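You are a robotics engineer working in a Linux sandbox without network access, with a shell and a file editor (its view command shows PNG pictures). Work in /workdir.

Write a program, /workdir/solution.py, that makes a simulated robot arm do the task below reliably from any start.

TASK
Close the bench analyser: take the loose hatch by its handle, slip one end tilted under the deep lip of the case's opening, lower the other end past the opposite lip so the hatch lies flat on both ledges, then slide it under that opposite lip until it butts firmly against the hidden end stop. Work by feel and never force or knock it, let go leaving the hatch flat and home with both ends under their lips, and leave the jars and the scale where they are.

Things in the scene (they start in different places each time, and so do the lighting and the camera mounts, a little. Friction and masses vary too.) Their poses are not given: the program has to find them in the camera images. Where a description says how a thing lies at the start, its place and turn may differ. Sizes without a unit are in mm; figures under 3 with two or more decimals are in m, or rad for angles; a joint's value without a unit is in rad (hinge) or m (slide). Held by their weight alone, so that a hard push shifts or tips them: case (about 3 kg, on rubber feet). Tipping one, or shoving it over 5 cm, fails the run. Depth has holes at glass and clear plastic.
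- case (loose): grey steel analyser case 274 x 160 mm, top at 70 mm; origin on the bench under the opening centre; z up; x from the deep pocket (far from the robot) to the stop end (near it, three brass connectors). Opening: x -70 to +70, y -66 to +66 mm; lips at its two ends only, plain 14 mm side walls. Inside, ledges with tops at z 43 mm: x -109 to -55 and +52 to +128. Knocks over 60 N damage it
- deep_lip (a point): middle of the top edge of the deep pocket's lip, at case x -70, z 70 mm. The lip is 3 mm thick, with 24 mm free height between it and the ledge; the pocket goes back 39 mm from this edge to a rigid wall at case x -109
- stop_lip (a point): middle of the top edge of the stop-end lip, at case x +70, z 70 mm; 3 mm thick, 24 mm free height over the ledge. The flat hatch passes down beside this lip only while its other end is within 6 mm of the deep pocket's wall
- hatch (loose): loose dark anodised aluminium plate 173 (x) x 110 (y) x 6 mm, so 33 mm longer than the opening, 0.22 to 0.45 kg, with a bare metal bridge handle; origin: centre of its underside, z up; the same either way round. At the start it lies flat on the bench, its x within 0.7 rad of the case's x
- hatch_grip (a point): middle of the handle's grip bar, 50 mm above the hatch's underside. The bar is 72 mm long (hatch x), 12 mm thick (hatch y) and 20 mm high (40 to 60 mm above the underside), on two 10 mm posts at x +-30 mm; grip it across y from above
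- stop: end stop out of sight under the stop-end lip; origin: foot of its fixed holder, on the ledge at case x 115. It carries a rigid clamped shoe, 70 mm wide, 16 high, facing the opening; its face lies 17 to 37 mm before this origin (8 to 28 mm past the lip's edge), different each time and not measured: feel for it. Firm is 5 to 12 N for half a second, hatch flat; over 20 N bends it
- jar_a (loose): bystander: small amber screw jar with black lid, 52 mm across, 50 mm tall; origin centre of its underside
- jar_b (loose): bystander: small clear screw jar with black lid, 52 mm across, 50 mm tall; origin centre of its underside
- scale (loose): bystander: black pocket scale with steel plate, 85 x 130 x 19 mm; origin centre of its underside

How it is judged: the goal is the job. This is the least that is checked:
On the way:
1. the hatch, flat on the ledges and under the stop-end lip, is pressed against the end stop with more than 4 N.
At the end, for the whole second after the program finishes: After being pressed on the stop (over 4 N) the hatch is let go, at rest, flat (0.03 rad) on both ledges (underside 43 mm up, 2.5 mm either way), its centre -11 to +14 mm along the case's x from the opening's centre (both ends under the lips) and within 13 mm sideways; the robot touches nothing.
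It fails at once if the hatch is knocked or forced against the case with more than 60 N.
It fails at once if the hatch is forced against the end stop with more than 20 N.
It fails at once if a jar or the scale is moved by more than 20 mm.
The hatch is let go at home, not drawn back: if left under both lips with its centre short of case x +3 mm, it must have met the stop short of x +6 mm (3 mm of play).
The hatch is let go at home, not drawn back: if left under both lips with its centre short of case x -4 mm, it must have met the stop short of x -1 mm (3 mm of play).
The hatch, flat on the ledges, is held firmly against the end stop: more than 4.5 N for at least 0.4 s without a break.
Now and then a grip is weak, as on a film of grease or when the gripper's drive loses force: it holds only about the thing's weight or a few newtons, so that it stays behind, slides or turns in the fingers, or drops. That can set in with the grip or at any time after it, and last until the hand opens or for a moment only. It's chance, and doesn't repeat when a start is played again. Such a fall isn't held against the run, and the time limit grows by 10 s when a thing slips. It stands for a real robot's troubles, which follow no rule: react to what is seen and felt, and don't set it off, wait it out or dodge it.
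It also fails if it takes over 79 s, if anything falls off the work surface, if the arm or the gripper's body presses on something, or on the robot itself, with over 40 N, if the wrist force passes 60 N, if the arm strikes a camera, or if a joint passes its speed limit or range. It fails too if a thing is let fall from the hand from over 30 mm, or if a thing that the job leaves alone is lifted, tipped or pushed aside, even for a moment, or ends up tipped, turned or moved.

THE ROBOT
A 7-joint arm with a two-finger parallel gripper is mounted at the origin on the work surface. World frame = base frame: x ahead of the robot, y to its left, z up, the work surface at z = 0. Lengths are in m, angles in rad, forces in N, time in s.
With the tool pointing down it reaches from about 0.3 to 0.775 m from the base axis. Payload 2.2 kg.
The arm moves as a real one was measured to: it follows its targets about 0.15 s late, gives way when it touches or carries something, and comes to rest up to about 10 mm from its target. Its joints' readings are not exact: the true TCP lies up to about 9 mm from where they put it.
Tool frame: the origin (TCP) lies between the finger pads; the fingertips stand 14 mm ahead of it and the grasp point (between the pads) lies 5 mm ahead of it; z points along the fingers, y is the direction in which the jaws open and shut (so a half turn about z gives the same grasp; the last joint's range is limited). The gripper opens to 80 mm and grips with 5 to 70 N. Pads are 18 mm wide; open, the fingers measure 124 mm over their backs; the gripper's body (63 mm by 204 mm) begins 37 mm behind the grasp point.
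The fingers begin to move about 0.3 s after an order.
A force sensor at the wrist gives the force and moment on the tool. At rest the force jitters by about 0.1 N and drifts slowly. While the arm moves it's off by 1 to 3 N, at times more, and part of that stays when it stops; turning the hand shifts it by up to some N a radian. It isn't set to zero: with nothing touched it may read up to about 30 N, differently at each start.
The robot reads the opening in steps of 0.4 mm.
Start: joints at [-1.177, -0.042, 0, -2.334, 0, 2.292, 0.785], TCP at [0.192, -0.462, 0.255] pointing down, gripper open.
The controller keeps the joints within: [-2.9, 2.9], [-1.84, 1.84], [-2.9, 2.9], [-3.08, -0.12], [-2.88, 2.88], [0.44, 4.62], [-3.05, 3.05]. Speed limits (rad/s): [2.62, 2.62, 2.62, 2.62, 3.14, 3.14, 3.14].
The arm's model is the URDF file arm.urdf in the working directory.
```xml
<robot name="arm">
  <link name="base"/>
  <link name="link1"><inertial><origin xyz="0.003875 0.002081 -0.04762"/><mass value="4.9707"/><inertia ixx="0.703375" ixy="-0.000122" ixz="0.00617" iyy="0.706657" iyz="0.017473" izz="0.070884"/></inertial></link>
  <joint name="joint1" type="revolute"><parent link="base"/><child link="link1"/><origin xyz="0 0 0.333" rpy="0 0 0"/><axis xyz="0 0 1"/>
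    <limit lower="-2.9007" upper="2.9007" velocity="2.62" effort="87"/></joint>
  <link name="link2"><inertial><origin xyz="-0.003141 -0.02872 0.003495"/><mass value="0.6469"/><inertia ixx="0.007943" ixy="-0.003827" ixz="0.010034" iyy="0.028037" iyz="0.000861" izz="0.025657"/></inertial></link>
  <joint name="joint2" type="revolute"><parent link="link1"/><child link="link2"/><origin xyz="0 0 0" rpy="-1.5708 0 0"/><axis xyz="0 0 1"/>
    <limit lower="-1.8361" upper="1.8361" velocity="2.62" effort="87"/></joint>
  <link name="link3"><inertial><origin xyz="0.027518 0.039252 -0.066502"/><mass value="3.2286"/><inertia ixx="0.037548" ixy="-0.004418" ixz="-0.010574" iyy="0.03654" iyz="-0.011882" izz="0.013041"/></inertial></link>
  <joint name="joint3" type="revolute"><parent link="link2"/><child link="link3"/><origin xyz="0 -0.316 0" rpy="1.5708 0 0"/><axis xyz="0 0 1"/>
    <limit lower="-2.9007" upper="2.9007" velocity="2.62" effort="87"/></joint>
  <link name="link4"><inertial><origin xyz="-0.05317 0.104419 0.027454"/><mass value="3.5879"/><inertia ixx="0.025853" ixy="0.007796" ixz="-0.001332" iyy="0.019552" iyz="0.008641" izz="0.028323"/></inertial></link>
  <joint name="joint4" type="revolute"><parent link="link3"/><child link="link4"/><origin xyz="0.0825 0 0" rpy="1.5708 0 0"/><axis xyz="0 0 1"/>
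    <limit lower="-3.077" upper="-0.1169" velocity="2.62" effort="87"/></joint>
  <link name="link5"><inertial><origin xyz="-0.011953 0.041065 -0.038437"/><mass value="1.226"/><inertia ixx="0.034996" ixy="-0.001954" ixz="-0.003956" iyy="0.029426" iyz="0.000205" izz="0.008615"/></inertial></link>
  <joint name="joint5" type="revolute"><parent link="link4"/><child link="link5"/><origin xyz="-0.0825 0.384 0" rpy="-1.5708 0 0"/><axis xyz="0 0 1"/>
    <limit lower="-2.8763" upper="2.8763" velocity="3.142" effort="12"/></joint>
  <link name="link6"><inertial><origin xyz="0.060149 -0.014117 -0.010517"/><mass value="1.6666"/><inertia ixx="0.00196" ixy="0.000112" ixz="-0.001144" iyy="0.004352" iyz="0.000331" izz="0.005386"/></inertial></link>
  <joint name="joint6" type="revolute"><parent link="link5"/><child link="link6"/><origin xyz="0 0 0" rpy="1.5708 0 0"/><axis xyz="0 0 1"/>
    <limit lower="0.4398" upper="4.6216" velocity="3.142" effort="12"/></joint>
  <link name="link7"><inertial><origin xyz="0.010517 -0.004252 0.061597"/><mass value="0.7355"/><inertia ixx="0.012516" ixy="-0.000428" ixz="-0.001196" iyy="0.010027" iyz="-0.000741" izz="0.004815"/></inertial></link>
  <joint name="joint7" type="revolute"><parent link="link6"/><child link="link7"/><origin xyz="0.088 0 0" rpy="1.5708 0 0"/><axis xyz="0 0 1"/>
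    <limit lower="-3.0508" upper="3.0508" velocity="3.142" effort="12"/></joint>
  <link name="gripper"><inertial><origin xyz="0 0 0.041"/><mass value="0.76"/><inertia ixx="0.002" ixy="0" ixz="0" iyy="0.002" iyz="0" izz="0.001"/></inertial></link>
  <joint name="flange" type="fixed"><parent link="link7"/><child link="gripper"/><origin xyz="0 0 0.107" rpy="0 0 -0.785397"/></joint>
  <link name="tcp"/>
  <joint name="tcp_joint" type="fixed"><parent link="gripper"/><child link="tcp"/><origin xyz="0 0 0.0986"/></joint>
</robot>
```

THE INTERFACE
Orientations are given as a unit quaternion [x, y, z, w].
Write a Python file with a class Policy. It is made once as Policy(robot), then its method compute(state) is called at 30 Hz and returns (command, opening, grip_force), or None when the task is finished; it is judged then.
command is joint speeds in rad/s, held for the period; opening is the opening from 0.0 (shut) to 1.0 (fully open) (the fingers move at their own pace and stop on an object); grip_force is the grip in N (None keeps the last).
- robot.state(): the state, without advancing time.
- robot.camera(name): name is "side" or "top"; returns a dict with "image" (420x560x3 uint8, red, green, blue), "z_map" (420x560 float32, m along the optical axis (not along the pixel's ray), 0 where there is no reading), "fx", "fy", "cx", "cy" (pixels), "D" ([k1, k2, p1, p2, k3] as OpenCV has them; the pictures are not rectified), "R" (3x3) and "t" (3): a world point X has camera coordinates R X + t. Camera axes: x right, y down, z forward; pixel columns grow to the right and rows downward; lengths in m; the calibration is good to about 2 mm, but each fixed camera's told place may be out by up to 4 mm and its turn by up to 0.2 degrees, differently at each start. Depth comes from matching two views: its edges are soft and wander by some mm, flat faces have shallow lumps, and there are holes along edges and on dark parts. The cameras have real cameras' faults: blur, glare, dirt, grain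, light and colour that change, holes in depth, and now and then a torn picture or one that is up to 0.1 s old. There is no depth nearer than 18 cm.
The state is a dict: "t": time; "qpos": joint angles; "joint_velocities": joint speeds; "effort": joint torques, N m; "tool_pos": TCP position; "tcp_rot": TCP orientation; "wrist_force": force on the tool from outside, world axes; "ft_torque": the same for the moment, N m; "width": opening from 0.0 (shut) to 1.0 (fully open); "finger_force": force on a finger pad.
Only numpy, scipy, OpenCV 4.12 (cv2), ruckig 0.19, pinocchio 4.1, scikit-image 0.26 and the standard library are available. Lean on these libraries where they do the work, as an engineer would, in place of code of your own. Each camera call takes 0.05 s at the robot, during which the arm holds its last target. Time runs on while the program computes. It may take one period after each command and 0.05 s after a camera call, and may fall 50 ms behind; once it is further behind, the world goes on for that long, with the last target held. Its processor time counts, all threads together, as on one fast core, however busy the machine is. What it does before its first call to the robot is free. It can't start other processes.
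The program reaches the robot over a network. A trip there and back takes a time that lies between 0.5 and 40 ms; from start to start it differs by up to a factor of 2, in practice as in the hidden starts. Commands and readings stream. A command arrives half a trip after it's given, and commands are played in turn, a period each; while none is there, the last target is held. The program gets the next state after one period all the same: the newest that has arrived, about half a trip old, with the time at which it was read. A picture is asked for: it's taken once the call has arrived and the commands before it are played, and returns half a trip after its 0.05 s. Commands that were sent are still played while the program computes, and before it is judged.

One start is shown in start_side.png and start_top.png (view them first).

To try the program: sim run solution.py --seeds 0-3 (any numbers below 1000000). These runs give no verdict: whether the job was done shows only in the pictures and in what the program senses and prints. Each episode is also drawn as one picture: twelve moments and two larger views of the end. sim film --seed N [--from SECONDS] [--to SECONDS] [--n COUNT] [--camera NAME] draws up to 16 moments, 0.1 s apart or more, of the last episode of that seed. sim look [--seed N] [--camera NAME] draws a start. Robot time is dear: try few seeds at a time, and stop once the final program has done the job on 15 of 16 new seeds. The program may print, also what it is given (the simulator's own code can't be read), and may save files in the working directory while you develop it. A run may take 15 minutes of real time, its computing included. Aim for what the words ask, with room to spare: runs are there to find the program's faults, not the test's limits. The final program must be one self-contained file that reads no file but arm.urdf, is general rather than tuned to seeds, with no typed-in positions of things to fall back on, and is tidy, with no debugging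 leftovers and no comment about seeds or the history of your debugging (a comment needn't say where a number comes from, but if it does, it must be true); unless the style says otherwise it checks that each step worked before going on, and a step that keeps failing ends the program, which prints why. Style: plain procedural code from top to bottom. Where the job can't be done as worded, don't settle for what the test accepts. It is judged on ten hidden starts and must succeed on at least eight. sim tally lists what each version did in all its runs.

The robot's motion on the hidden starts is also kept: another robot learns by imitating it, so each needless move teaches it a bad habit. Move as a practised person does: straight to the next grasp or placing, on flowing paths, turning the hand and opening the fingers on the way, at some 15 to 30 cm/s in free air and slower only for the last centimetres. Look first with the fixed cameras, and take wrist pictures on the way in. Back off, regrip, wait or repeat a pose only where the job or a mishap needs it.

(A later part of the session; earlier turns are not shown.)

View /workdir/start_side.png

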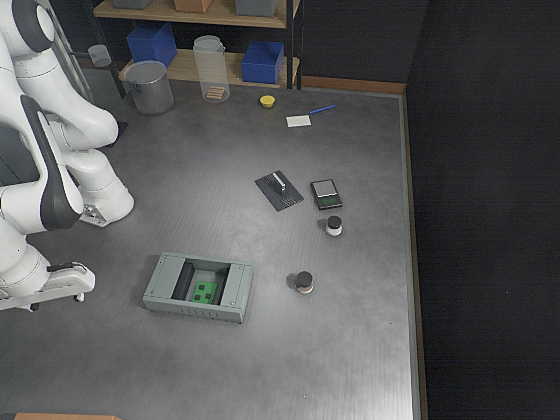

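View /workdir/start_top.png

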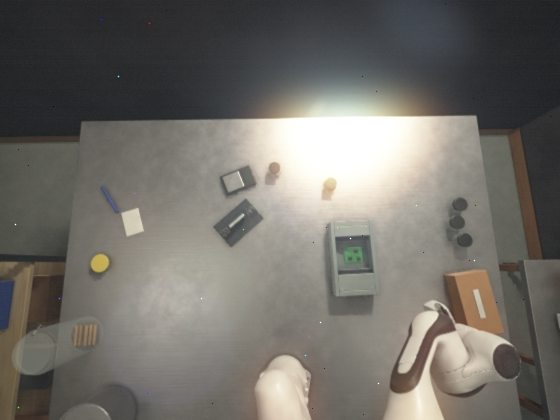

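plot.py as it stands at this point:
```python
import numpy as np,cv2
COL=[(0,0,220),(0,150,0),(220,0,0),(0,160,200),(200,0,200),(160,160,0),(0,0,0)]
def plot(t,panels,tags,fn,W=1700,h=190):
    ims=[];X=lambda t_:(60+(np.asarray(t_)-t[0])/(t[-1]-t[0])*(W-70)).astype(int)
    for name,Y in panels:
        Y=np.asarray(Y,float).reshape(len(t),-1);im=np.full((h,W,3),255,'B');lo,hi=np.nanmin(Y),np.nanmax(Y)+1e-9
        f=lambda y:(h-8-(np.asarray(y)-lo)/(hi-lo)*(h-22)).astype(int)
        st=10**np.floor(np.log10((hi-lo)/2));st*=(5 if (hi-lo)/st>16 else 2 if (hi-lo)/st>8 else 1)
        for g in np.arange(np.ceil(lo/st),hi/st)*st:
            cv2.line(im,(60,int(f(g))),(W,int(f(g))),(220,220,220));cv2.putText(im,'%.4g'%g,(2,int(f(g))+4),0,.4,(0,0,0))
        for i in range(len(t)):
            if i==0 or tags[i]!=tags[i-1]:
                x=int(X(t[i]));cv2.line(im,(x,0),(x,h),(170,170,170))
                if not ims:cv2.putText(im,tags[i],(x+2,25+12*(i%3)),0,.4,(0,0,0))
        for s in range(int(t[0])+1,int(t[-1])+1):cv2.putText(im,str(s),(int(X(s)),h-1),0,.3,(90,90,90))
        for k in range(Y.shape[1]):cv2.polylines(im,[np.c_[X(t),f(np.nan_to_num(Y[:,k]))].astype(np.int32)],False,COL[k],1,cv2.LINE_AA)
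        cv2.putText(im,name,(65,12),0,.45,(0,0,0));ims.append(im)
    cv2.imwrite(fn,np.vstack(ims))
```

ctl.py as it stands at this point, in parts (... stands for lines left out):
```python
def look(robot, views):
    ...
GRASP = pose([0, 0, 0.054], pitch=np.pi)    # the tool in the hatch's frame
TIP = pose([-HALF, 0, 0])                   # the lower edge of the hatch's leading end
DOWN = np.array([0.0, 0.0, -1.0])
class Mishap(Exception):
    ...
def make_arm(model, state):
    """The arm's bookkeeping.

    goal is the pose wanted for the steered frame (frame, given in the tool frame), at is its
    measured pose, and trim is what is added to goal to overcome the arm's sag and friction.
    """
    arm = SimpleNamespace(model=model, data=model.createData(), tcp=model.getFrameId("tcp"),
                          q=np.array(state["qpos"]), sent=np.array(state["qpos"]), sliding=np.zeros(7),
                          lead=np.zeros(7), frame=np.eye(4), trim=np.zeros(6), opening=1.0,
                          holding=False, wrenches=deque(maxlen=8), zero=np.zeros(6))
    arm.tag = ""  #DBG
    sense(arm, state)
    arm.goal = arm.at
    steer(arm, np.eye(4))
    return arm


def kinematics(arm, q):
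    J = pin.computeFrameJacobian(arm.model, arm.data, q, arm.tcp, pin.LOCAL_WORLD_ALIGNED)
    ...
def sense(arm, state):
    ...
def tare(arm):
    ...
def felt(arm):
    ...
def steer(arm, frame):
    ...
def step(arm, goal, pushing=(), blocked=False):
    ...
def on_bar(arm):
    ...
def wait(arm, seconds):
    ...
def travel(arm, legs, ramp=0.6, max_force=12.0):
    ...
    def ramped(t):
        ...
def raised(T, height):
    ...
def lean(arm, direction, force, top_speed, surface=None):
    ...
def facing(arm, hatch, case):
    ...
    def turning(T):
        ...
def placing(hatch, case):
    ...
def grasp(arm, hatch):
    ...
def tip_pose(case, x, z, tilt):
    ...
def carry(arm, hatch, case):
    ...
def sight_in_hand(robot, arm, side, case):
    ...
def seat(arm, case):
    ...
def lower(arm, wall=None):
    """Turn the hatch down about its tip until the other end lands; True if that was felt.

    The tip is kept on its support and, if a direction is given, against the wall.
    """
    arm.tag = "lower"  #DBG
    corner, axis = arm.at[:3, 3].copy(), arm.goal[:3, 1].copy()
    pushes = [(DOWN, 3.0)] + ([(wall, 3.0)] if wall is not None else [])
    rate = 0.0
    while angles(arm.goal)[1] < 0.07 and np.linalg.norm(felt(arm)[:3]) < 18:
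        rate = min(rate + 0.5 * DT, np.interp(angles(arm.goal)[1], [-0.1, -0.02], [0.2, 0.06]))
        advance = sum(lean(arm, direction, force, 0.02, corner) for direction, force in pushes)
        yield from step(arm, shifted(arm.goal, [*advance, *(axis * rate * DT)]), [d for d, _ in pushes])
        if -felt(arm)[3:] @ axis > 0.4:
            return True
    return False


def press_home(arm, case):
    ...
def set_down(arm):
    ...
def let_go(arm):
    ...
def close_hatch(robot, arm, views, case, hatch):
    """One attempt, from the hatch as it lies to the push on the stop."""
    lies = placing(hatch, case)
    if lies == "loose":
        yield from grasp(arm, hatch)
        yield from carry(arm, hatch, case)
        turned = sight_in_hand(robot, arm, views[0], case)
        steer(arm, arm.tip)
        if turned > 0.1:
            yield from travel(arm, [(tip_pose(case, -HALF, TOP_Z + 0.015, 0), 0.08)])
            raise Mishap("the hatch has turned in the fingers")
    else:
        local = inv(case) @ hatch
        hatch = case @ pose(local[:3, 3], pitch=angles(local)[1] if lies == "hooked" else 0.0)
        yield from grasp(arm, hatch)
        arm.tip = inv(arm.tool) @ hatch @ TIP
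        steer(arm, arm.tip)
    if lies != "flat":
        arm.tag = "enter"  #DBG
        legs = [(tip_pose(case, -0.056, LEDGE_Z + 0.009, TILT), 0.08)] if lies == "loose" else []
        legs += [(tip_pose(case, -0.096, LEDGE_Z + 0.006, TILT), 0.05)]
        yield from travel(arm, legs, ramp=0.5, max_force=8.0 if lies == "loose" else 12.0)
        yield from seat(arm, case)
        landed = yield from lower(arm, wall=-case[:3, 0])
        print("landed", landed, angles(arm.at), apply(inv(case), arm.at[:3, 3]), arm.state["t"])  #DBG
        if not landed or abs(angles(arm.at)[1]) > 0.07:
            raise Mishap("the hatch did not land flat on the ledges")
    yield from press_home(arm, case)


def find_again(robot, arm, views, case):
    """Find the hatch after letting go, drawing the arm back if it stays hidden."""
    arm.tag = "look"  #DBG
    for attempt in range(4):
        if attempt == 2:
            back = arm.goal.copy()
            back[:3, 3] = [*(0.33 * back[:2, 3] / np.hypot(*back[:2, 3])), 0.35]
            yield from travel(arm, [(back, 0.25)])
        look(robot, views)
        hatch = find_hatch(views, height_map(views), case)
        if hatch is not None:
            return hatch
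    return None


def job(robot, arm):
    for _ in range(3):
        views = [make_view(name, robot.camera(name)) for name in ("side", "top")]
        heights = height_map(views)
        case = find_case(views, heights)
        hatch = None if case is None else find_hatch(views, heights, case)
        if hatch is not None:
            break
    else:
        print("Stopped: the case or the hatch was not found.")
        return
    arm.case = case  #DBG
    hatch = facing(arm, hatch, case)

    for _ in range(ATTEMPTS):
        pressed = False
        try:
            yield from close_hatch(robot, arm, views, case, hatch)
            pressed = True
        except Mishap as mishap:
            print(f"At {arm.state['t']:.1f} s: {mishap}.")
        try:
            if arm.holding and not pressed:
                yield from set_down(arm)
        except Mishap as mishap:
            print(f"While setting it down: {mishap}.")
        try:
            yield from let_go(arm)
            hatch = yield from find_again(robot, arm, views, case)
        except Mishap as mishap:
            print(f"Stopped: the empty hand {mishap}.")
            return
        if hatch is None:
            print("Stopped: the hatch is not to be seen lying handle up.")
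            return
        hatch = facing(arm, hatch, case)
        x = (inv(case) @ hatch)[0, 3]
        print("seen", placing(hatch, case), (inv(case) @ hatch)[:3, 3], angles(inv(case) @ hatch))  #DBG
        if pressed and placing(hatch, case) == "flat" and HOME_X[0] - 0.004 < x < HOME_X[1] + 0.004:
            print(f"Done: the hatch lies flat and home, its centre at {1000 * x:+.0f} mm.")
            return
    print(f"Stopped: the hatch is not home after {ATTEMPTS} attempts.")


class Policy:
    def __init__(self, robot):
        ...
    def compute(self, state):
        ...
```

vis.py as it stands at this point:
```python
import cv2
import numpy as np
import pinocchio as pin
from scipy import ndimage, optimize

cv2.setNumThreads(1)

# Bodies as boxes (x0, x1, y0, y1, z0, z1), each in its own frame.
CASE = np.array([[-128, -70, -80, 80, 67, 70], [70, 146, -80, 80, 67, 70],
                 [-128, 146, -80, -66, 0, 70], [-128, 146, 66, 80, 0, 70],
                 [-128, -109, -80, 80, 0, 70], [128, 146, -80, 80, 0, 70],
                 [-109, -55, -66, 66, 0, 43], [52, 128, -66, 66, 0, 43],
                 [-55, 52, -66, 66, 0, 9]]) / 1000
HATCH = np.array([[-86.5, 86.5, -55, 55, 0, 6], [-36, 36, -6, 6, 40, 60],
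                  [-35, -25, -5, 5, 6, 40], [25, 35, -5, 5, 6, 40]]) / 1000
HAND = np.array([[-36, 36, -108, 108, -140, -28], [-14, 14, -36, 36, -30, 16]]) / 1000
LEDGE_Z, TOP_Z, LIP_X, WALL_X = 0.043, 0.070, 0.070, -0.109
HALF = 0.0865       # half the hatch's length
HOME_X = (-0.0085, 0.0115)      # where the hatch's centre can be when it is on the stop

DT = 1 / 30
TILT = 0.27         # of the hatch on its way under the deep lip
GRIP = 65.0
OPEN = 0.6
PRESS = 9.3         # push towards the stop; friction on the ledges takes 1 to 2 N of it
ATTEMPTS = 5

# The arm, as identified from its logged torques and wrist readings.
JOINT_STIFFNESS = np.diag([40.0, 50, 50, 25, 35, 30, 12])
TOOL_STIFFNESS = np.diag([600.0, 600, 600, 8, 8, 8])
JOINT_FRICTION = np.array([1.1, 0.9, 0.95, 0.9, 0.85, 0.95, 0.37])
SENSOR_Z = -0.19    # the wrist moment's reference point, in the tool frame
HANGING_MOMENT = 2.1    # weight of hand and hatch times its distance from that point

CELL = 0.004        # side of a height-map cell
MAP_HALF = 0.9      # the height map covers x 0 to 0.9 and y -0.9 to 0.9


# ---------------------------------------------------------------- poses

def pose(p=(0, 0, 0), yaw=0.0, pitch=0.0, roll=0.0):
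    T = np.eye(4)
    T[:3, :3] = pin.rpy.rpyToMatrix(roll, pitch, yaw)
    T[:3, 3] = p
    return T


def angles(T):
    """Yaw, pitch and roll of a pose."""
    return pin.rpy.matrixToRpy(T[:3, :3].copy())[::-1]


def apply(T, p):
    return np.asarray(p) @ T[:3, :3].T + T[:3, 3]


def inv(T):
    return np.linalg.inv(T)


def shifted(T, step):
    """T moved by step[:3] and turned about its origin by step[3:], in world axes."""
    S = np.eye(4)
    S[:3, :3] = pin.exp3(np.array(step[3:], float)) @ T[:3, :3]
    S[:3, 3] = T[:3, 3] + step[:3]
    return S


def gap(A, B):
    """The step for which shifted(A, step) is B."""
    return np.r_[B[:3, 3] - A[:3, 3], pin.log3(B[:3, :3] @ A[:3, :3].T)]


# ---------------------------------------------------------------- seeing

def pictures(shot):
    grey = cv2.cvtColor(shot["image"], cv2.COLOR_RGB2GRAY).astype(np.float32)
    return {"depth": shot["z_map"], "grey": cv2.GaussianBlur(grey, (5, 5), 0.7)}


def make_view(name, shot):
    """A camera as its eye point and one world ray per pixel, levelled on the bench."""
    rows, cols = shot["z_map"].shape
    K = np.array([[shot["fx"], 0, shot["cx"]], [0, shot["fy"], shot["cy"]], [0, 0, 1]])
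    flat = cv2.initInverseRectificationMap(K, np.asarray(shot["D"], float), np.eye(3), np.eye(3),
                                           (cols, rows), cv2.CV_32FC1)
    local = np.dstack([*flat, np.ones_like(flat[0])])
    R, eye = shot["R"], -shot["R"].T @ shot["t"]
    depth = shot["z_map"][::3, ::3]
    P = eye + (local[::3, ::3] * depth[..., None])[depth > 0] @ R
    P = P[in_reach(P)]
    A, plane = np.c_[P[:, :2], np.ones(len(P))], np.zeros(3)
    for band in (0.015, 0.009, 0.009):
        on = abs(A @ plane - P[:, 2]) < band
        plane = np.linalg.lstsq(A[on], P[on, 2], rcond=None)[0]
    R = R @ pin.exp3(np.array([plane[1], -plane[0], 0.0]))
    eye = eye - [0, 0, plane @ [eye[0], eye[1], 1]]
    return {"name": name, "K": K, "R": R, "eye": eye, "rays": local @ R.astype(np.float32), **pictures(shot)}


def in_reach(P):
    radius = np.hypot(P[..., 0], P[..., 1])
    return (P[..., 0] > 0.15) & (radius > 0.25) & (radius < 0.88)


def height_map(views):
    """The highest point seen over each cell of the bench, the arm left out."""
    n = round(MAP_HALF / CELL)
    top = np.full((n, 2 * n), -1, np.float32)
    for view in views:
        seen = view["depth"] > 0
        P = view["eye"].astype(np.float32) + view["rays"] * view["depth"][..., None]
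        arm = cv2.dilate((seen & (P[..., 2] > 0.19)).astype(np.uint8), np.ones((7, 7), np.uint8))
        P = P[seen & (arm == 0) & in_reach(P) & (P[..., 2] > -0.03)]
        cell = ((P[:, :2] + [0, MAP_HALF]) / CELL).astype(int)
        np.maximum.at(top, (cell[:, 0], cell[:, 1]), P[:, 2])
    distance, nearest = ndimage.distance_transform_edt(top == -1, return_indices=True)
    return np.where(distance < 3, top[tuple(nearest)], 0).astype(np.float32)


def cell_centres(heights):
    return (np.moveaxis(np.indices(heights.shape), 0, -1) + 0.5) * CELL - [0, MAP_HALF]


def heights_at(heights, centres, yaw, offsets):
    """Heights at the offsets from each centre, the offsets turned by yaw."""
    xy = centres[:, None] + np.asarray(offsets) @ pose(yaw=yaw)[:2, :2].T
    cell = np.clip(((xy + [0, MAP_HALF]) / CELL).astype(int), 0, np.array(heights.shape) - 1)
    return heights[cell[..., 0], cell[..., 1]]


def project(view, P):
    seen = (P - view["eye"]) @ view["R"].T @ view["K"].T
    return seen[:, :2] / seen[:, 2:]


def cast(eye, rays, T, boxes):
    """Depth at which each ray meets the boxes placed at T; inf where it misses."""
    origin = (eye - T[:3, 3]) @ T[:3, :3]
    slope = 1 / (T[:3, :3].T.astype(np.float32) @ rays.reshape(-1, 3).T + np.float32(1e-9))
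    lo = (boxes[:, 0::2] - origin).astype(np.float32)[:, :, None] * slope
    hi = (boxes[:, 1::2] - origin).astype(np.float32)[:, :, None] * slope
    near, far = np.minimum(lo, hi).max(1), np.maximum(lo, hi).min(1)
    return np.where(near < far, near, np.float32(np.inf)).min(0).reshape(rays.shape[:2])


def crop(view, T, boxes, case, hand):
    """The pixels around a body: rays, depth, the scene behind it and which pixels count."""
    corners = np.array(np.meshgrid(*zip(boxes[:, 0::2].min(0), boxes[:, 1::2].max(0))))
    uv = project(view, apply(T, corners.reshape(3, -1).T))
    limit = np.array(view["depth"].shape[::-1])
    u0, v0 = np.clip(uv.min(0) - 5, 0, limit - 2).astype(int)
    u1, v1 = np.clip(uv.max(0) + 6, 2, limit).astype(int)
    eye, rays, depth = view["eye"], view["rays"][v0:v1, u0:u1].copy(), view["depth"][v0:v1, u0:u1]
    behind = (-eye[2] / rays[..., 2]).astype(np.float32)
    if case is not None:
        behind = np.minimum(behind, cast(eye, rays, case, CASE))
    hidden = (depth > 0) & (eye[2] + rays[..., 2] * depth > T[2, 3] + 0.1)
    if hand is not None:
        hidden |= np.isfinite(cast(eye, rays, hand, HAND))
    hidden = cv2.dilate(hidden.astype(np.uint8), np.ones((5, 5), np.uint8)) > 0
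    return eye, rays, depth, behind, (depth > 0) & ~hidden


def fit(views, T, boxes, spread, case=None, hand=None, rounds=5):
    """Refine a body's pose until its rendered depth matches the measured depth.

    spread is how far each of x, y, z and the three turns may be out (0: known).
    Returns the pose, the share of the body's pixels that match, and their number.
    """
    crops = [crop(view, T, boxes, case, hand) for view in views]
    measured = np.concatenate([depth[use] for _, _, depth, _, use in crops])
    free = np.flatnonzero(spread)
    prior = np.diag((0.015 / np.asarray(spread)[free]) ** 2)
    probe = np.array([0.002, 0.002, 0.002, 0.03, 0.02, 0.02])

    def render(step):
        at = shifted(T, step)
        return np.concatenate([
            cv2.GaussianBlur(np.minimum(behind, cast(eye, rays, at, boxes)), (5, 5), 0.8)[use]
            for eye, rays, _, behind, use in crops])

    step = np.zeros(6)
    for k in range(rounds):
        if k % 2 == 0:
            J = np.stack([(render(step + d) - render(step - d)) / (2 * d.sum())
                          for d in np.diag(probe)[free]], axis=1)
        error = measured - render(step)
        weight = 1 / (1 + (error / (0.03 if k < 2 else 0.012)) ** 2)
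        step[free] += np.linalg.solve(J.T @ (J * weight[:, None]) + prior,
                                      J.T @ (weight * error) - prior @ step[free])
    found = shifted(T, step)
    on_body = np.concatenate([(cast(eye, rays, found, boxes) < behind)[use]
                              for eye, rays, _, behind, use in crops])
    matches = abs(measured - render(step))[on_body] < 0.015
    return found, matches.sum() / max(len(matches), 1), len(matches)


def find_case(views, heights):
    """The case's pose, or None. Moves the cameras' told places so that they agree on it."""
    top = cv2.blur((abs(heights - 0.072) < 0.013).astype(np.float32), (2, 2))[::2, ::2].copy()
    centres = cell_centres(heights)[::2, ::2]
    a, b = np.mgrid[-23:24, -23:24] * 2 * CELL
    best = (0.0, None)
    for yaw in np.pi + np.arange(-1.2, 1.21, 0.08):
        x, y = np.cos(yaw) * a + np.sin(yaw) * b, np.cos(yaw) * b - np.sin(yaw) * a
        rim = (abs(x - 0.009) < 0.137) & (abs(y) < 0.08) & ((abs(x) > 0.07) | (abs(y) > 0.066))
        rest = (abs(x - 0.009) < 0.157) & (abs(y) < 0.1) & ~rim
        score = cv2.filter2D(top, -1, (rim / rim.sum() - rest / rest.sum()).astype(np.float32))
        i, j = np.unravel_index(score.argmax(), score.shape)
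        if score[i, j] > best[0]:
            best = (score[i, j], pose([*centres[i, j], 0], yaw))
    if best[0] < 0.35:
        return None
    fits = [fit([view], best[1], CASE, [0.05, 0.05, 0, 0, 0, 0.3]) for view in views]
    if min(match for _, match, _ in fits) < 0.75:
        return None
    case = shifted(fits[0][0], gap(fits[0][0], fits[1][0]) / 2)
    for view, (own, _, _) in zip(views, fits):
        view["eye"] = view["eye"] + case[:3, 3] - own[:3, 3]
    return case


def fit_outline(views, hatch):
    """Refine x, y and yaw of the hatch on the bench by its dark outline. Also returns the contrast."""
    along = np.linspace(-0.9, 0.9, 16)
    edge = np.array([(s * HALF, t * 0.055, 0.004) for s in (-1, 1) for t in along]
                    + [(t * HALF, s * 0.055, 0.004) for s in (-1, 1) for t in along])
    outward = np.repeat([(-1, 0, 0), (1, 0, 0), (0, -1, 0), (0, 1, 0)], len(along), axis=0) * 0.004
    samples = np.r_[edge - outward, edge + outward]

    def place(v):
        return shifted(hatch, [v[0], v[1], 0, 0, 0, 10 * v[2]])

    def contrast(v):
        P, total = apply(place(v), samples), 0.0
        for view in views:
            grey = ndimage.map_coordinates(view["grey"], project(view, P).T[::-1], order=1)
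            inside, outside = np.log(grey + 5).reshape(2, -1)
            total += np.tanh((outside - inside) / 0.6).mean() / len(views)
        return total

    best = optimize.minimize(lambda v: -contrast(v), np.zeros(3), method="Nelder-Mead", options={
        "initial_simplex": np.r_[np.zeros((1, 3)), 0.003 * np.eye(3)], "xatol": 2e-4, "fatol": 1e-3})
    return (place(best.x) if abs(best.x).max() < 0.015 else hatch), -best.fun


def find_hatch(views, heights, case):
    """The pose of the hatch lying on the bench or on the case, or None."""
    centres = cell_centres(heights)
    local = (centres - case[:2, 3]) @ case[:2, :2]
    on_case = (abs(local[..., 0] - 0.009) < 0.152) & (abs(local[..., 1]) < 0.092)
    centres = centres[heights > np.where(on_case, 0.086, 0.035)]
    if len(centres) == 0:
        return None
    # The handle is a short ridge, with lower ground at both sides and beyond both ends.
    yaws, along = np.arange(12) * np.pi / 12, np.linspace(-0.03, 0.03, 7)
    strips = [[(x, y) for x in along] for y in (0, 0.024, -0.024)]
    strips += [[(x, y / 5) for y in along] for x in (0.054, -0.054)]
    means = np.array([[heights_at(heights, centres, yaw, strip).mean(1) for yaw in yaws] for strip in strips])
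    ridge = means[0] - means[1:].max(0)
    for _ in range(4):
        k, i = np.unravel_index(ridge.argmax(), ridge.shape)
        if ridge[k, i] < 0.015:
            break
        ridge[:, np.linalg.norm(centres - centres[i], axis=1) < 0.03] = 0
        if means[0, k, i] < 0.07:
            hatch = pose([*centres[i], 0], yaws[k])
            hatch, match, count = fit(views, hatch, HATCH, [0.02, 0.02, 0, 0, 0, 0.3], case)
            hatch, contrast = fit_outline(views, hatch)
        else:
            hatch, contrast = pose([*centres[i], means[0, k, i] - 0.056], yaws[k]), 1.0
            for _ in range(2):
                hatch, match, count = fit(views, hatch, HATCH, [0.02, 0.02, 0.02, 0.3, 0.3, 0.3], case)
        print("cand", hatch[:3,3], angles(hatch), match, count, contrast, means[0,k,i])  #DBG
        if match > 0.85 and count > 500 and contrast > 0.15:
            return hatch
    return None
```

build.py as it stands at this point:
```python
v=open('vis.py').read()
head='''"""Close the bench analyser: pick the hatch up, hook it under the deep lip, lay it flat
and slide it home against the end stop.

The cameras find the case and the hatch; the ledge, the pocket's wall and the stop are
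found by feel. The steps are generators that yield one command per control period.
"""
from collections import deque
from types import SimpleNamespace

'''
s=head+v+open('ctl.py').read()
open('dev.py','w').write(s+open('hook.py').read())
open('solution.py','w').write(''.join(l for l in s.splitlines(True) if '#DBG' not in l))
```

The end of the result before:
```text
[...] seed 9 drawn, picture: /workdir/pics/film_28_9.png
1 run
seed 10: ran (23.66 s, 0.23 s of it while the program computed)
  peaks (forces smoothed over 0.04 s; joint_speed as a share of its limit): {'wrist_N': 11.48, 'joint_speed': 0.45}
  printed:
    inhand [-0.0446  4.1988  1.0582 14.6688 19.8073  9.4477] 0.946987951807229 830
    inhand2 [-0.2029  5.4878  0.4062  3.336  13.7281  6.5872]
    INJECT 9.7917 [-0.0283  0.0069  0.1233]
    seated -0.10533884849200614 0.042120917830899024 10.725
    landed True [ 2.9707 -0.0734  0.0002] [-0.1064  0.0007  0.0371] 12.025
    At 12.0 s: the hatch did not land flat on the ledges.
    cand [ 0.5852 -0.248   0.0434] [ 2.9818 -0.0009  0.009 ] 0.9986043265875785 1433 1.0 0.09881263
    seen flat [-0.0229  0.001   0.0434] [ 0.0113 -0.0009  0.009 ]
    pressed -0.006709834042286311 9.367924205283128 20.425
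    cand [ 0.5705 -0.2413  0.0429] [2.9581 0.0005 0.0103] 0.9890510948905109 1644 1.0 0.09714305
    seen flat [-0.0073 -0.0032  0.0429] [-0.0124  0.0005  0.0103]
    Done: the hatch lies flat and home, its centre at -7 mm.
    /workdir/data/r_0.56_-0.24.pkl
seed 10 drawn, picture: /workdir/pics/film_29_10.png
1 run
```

```bash
cd /workdir; cat > a5.py <<'E'
from vis import *
from plot import plot
import pickle,sys
ims=[]
for n,f in enumerate(sys.argv[1:]):
    d=pickle.load(open(f,'rb'));L=d['log'];i=[k for k,l in enumerate(L) if l['tag']=='slide'][-1];j=i
    while L[j]['tag']=='slide':j-=1
    L=L[j-25:i+1];A=lambda k:np.array([l[k] for l in L]);C=d['case'][:3,:3];loc=inv(d['case'])@A('at')
    plot(A('t'),[(f+' F',A('felt')[:,:3]@C),('M',A('felt')[:,3:]@C),('pitch mrad, z*10',np.c_[np.array([angles(l)[1] for l in loc]).clip(-.06,.06)*1e3,(loc[:,2,3]-.043)*1e4])],list(A('tag')),'o.png',W=600,h=230)
    ims.append(cv2.imread('o.png'))
while len(ims)%3:ims.append(ims[0]*0)
cv2.imwrite('o.png',np.vstack([np.hstack(ims[i:i+3]) for i in range(0,len(ims),3)]))
E
python3 a5.py data/r_0.49_0.22.pkl data/r_0.55_-0.22.pkl data/r_0.54_0.25.pkl data/r_0.56_-0.24.pkl
```

View /workdir/o.png

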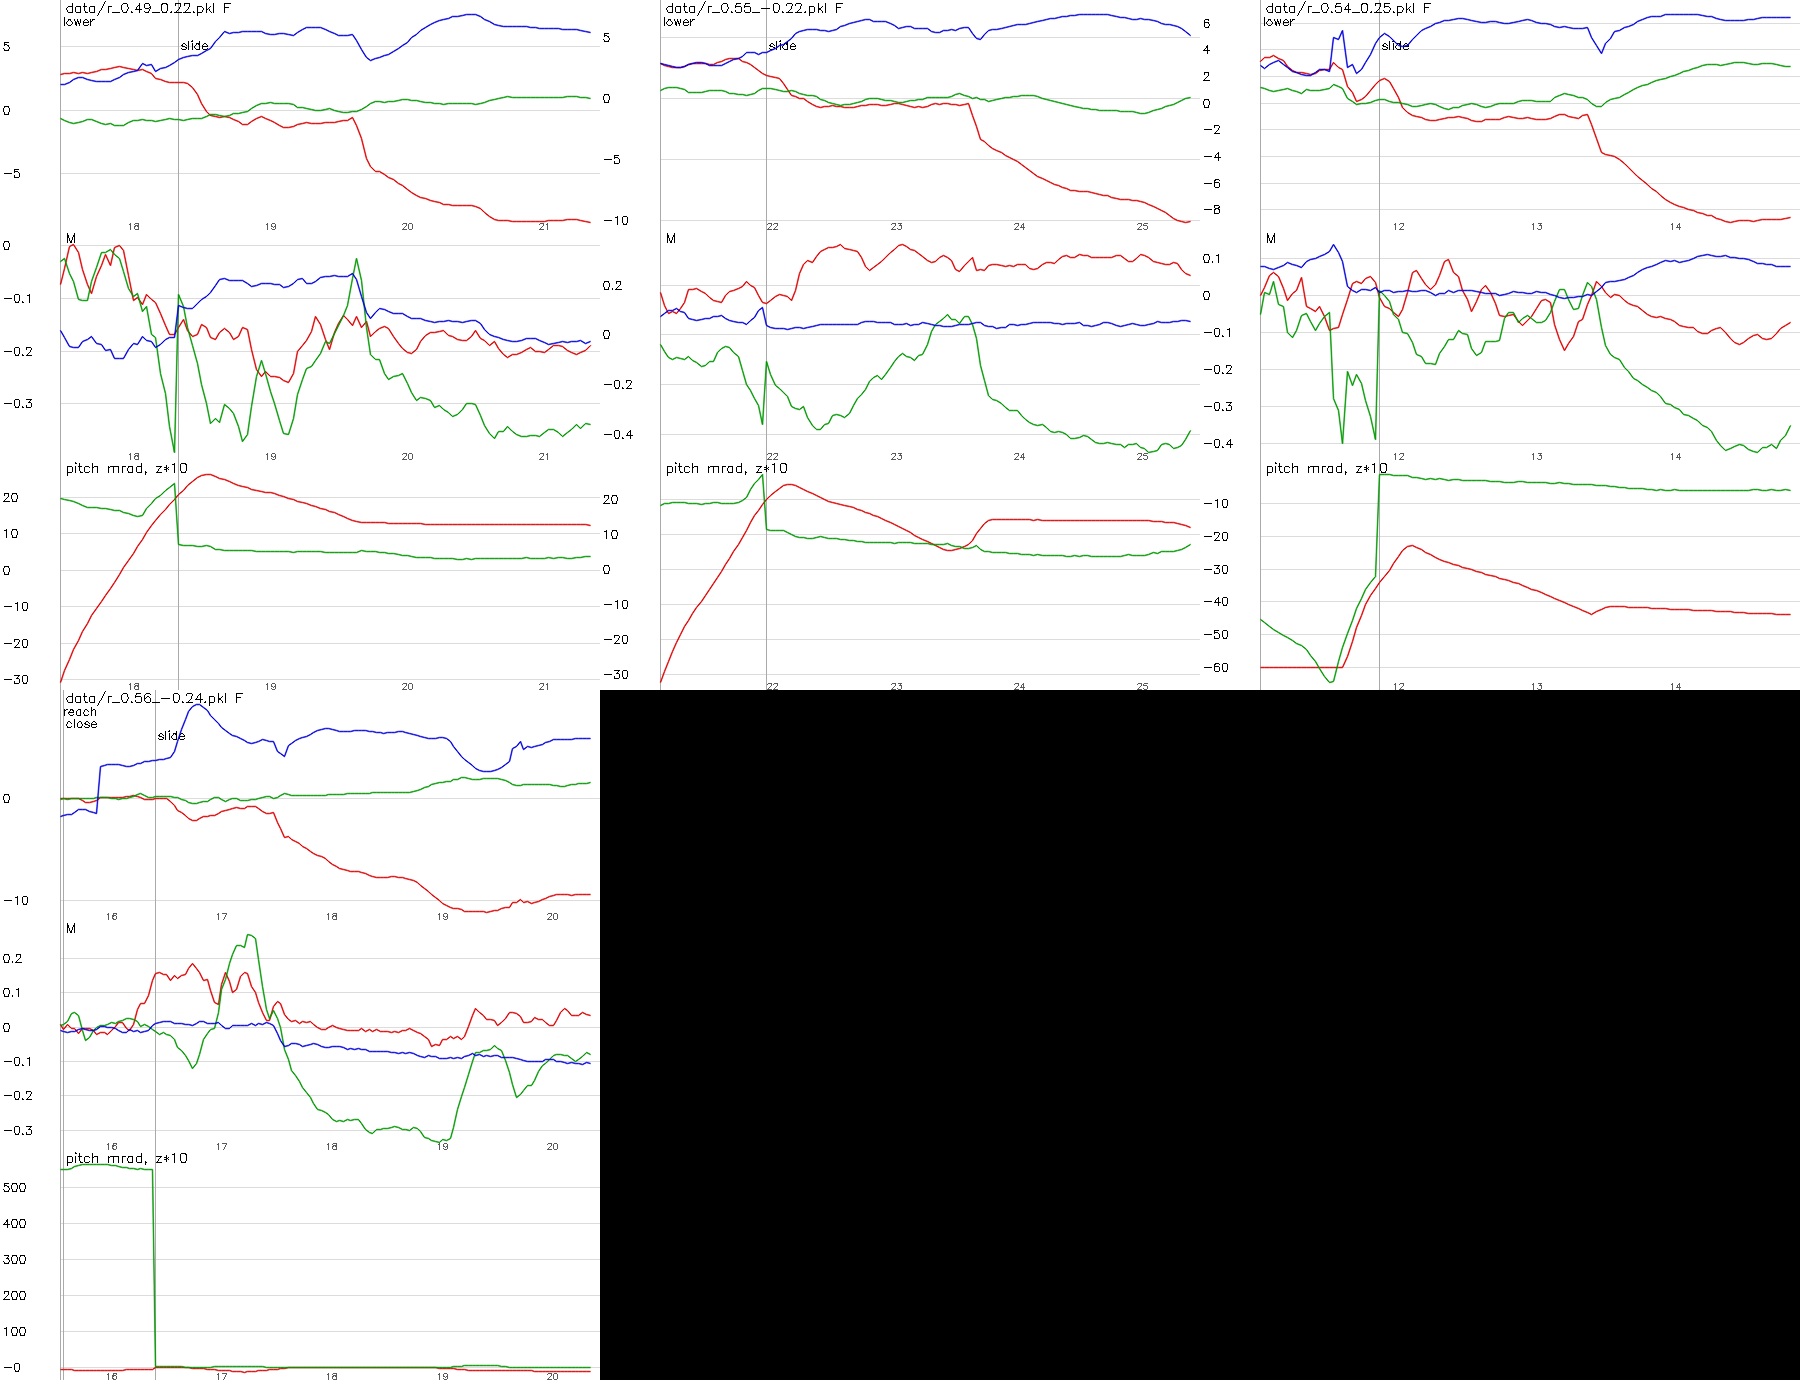

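```bash
cd /workdir; python3 - <<'E'
s=open('ctl.py').read()
def rep(a,b):
    global s
    assert s.count(a)==1,(a,s.count(a));s=s.replace(a,b)
rep('''        if -felt(arm)[3:] @ axis > 0.4:
            return True
''','''        moment = felt(arm)[3:] @ axis
        if moment < -0.35:
            return True
        if angles(arm.at)[1] < -0.08:       # follow the sensor's drift while the end is still high
            arm.zero[3:] += axis * moment * DT / 0.5
''')
rep("abs(angles(arm.at)[1]) > 0.07:","abs(angles(arm.at)[1]) > 0.055:")
rep("def find_again(robot, arm, views, case):","def find_again(robot, arm, views, case, left_at):")
rep("hatch = find_hatch(views, height_map(views), case)","hatch = find_hatch(views, height_map(views), case, left_at)")
rep('''        try:
            yield from let_go(arm)
            hatch = yield from find_again(robot, arm, views, case)''','''        left_at = arm.tool @ arm.tip @ inv(TIP) if arm.holding else None
        try:
            yield from let_go(arm)
            hatch = yield from find_again(robot, arm, views, case, left_at)''')
rep("holding=False, wrenches","holding=False, tip=None, wrenches")
open('ctl.py','w').write(s)
s=open('vis.py').read()
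rep("PRESS = 9.3         # push towards the stop; friction on the ledges takes 1 to 2 N of it","PRESS = 8.8         # push towards the stop; friction on the ledges takes about 1 N of it")
rep('''def find_hatch(views, heights, case):
    """The pose of the hatch lying on the bench or on the case, or None."""''','''def handle_guesses(heights, case):
    """Rough hatch poses for the likeliest handles in the height map, best first."""''')
rep('''    if len(centres) == 0:
        return None''','''    if len(centres) == 0:
        return''')
s=s[:s.index('        if means[0, k, i] < 0.07')].replace("for _ in range(4):\n        k, i","for _ in range(5):\n        k, i")+'''        yield pose([*centres[i], means[0, k, i] - 0.053 if means[0, k, i] > 0.07 else 0.0], yaws[k])


def find_hatch(views, heights, case, left_at=None):
    """The pose of the hatch lying on the bench or on the case, or None."""
    for guess in chain([] if left_at is None else [left_at], handle_guesses(heights, case)):
        hatch, contrast = guess, 1.0
        if guess[2, 3] < 0.01:
            hatch = pose([*guess[:2, 3], 0], angles(guess)[0])
            hatch, match, count = fit(views, hatch, HATCH, [0.02, 0.02, 0, 0, 0, 0.3], case)
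            hatch, contrast = fit_outline(views, hatch)
        if guess[2, 3] >= 0.01 or (match < 0.9 and contrast > 0.15):
            for _ in range(2):
                hatch, match, count = fit(views, hatch, HATCH, [0.01, 0.01, 0.01, 0.1, 0.1, 0.1], case)
        print("cand", hatch[:3,3], angles(hatch), match, count, contrast)  #DBG
        if match > 0.87 and count > 400 and contrast > 0.15:
            return hatch
    return None
'''
open('vis.py','w').write(s)
s=open('build.py').read()
rep("from types","from itertools import chain\nfrom types")
open('build.py','w').write(s)
E
python3 build.py; sim run dev.py --seeds 20-27 | grep -v 'drawn\|printed\|inhand '
```

```text
seed 20: ran (20.28 s, 0.19 s of it while the program computed)
  peaks (forces smoothed over 0.04 s; joint_speed as a share of its limit): {'wrist_N': 10.59, 'joint_speed': 0.26}
    cand [ 0.4294 -0.1851  0.    ] [ 1.7508 -0.      0.    ] 0.991275167785235 2980 0.738667368888855
    inhand2 [-2.373   5.7389 -1.387   4.6173 20.7658  0.8377]
    seated -0.10729505096831282 0.0410258371547962 9.7833
    landed True [-3.1225 -0.0022 -0.0052] [-0.111  -0.0015  0.0414] 11.95
    pressed 0.008515416786859631 8.903629295914053 17.1167
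    cand [0.5633 0.0774 0.0424] [-3.0927 -0.0283  0.0015] 0.9804878048780488 820 1.0
    seen flat [0.0108 0.0019 0.0424] [ 0.0373 -0.0283  0.0015]
    Done: the hatch lies flat and home, its centre at +11 mm.
    /workdir/data/r_0.57_0.08.pkl
seed 21: ran (25.12 s, 0.19 s of it while the program computed)
  peaks (forces smoothed over 0.04 s; joint_speed as a share of its limit): {'wrist_N': 8.19, 'joint_speed': 0.25}
    cand [0.4568 0.2206 0.    ] [ 1.3639 -0.      0.    ] 0.9739053516143299 2261 0.6324536800384521
    At 5.9 s: the hatch slipped out of the fingers.
    cand [ 0.5464 -0.6776  0.    ] [ 1.2556 -0.      0.    ] 0.7648099027409372 1131 0.08716121315956116
    cand [0.4584 0.2212 0.    ] [ 1.3724 -0.      0.    ] 0.9815585960737656 1681 0.47842511534690857
    seen loose [ 0.1782 -0.3963  0.    ] [ 1.5812 -0.      0.    ]
    inhand2 [-2.504   6.2051 -1.4609 -3.2706  0.5762 -8.222 ]
    seated -0.10608288504509311 0.04266726065721134 15.95
    landed True [2.9344 0.0144 0.0058] [-0.1096  0.0012  0.0423] 18.3833
    pressed 0.004307713681545033 7.963415875952722 21.95
    cand [ 0.5452 -0.2032  0.043 ] [2.9326 0.0088 0.0122] 0.9919504643962849 1615 1.0
    seen flat [0.0053 0.001  0.043 ] [-0.0002  0.0088  0.0122]
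    Done: the hatch lies flat and home, its centre at +5 mm.
    /workdir/data/r_0.55_-0.20.pkl
seed 22: ran (19.2 s, 0.17 s of it while the program computed)
  peaks (forces smoothed over 0.04 s; joint_speed as a share of its limit): {'wrist_N': 35.3, 'joint_speed': 0.3}
    cand [ 0.4723 -0.1213  0.    ] [ 0.56 -0.    0.  ] 0.9923637625824366 2881 0.6886433362960815
    inhand2 [-3.4723  1.8564 -0.0243 16.7758  6.335  12.0714]
    seated -0.10535981001125039 0.04254401555957932 9.7667
    landed True [-3.0685 -0.0713 -0.0145] [-0.1074 -0.0025  0.0368] 11.1
    At 11.1 s: the hatch did not land flat on the ledges.
    cand [0.5951 0.2478 0.0419] [-3.057  -0.0033 -0.0052] 0.9838846480067854 1179 1.0
    seen flat [-0.0229 -0.0025  0.0419] [ 0.0077 -0.0033 -0.0052]
    At 17.2 s: the hatch slipped out of the fingers.
    Stopped: the empty hand met something on the way.
    /workdir/data/r_0.57_0.24.pkl
seed 23: ran (20.31 s, 0.18 s of it while the program computed)
  peaks (forces smoothed over 0.04 s; joint_speed as a share of its limit): {'wrist_N': 10.1, 'joint_speed': 0.47}
    cand [0.2034 0.7571 0.    ] [ 0.3227 -0.      0.    ] 0.8458274398868458 707 0.022008882835507393
    cand [0.6182 0.1    0.    ] [ 1.598 -0.     0.   ] 0.9866321690383786 2319 0.6526297330856323
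    inhand2 [-5.9912  3.5356  1.3498  1.744  26.9818 10.8799]
    seated -0.10718570750620493 0.044381281048344684 11.0417
    landed True [ 2.9514  0.005  -0.0061] [-0.1108 -0.0022  0.0448] 13.275
    pressed -0.0040496156954660245 8.87829677310992 17.1417
    cand [ 0.6045 -0.1906  0.0427] [2.9116 0.008  0.0026] 0.991930060524546 1487 1.0
    seen flat [-0.0028  0.0016  0.0427] [-0.034   0.008   0.0026]
    Done: the hatch lies flat and home, its centre at -3 mm.
    /workdir/data/r_0.60_-0.19.pkl
seed 24: ran (24.98 s, 0.19 s of it while the program computed)
  peaks (forces smoothed over 0.04 s; joint_speed as a share of its limit): {'wrist_N': 10.34, 'joint_speed': 0.32}
    cand [ 0.1603  0.8565 -0.009 ] [1.8369 0.0383 0.0055] 1.0 5 1.0
    cand [0.1142 0.839  0.0168] [ 2.0238 -0.0365  0.0937] 0.0 0 1.0
    cand [ 0.3918 -0.2026  0.    ] [ 2.4324 -0.      0.    ] 0.9845947756195579 2986 0.8181891441345215
    At 4.4 s: the hatch slipped out of the fingers.
    cand [ 0.3942 -0.202   0.    ] [ 2.442 -0.     0.   ] 0.9955282280603689 1789 0.5309503674507141
    seen loose [0.2145 0.4286 0.    ] [-0.7044  0.      0.    ]
    inhand2 [-4.9493  4.5917 -1.297   8.2173 12.0038  1.6892]
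    seated -0.10776182068956464 0.04163309257903383 14.6833
    landed True [-3.1383 -0.0008 -0.0029] [-0.1121  0.0002  0.0413] 16.85
    pressed 0.006019876363109633 8.877868292024568 21.8167
    cand [0.599  0.2254 0.0422] [ 3.1383  0.0164 -0.0051] 0.9822888283378747 734 1.0
    seen flat [0.0077 0.0021 0.0422] [-0.0081  0.0164 -0.0051]
    Done: the hatch lies flat and home, its centre at +8 mm.
    /workdir/data/r_0.61_0.23.pkl
seed 25: ran (20.68 s, 0.18 s of it while the program computed)
  peaks (forces smoothed over 0.04 s; joint_speed as a share of its limit): {'wrist_N': 8.4, 'joint_speed': 0.25}
    cand [0.4703 0.2138 0.    ] [ 0.958 -0.     0.   ] 0.9778406412069779 2121 0.6048561334609985
    inhand2 [-0.1674  6.7881  0.5619 13.6687  2.4298  7.2286]
    seated -0.1074686788285979 0.043812190670697984 11.8083
    landed True [3.0732 0.0051 0.0011] [-0.1108 -0.0005  0.0444] 14.075
    pressed 0.0019506689030222013 7.7389429648917405 17.5083
    cand [ 0.5417 -0.3234  0.043 ] [ 3.063  -0.0019 -0.0087] 0.9913793103448276 1856 1.0
    seen flat [ 0.0038 -0.0014  0.043 ] [-0.0084 -0.0019 -0.0087]
    Done: the hatch lies flat and home, its centre at +4 mm.
    /workdir/data/r_0.55_-0.33.pkl
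seed 26: ran (19.43 s, 0.17 s of it while the program computed)
  peaks (forces smoothed over 0.04 s; joint_speed as a share of its limit): {'wrist_N': 9.15, 'joint_speed': 0.27}
    cand [0.6317 0.1184 0.    ] [ 0.8224 -0.      0.    ] 0.9913867355727821 2322 0.6450686454772949
    inhand2 [-0.158   4.4263 -0.5994  4.6796 -1.4031  6.0015]
    seated -0.10677365599591004 0.04318082112737259 11.2333
    landed True [-3.0409  0.0079 -0.0002] [-0.1102 -0.0005  0.0426] 13.5333
    pressed -0.006663654294538857 8.423769176240807 16.2667
    cand [ 0.4981 -0.2281  0.0424] [-3.0348  0.0024 -0.0097] 0.9925115207373272 1736 1.0
    seen flat [-0.0054  0.0001  0.0424] [ 0.0068  0.0024 -0.0097]
    Done: the hatch lies flat and home, its centre at -5 mm.
    /workdir/data/r_0.49_-0.23.pkl
seed 27: ran (19.72 s, 0.16 s of it while the program computed)
  peaks (forces smoothed over 0.04 s; joint_speed as a share of its limit): {'wrist_N': 8.98, 'joint_speed': 0.19}
    cand [ 0.5427 -0.2908  0.    ] [ 2.0802 -0.      0.    ] 0.9959278650378127 3438 0.7215030193328857
    inhand2 [-1.0469  2.2188 -1.6939  6.8279 -3.6714 -8.7582]
    seated -0.10707909045665742 0.0432702023405301 10.75
    landed True [ 3.0532  0.0155 -0.001 ] [-0.1103  0.0002  0.0433] 13.1833
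    pressed 0.00149624390281472 8.301297084614259 16.55
    cand [0.4977 0.3103 0.0424] [ 3.0712 -0.0079 -0.016 ] 0.9856801909307876 838 1.0
    seen flat [0.0013 0.0021 0.0424] [ 0.0169 -0.0079 -0.016 ]
    Done: the hatch lies flat and home, its centre at +1 mm.
    /workdir/data/r_0.50_0.31.pkl
8 run
```

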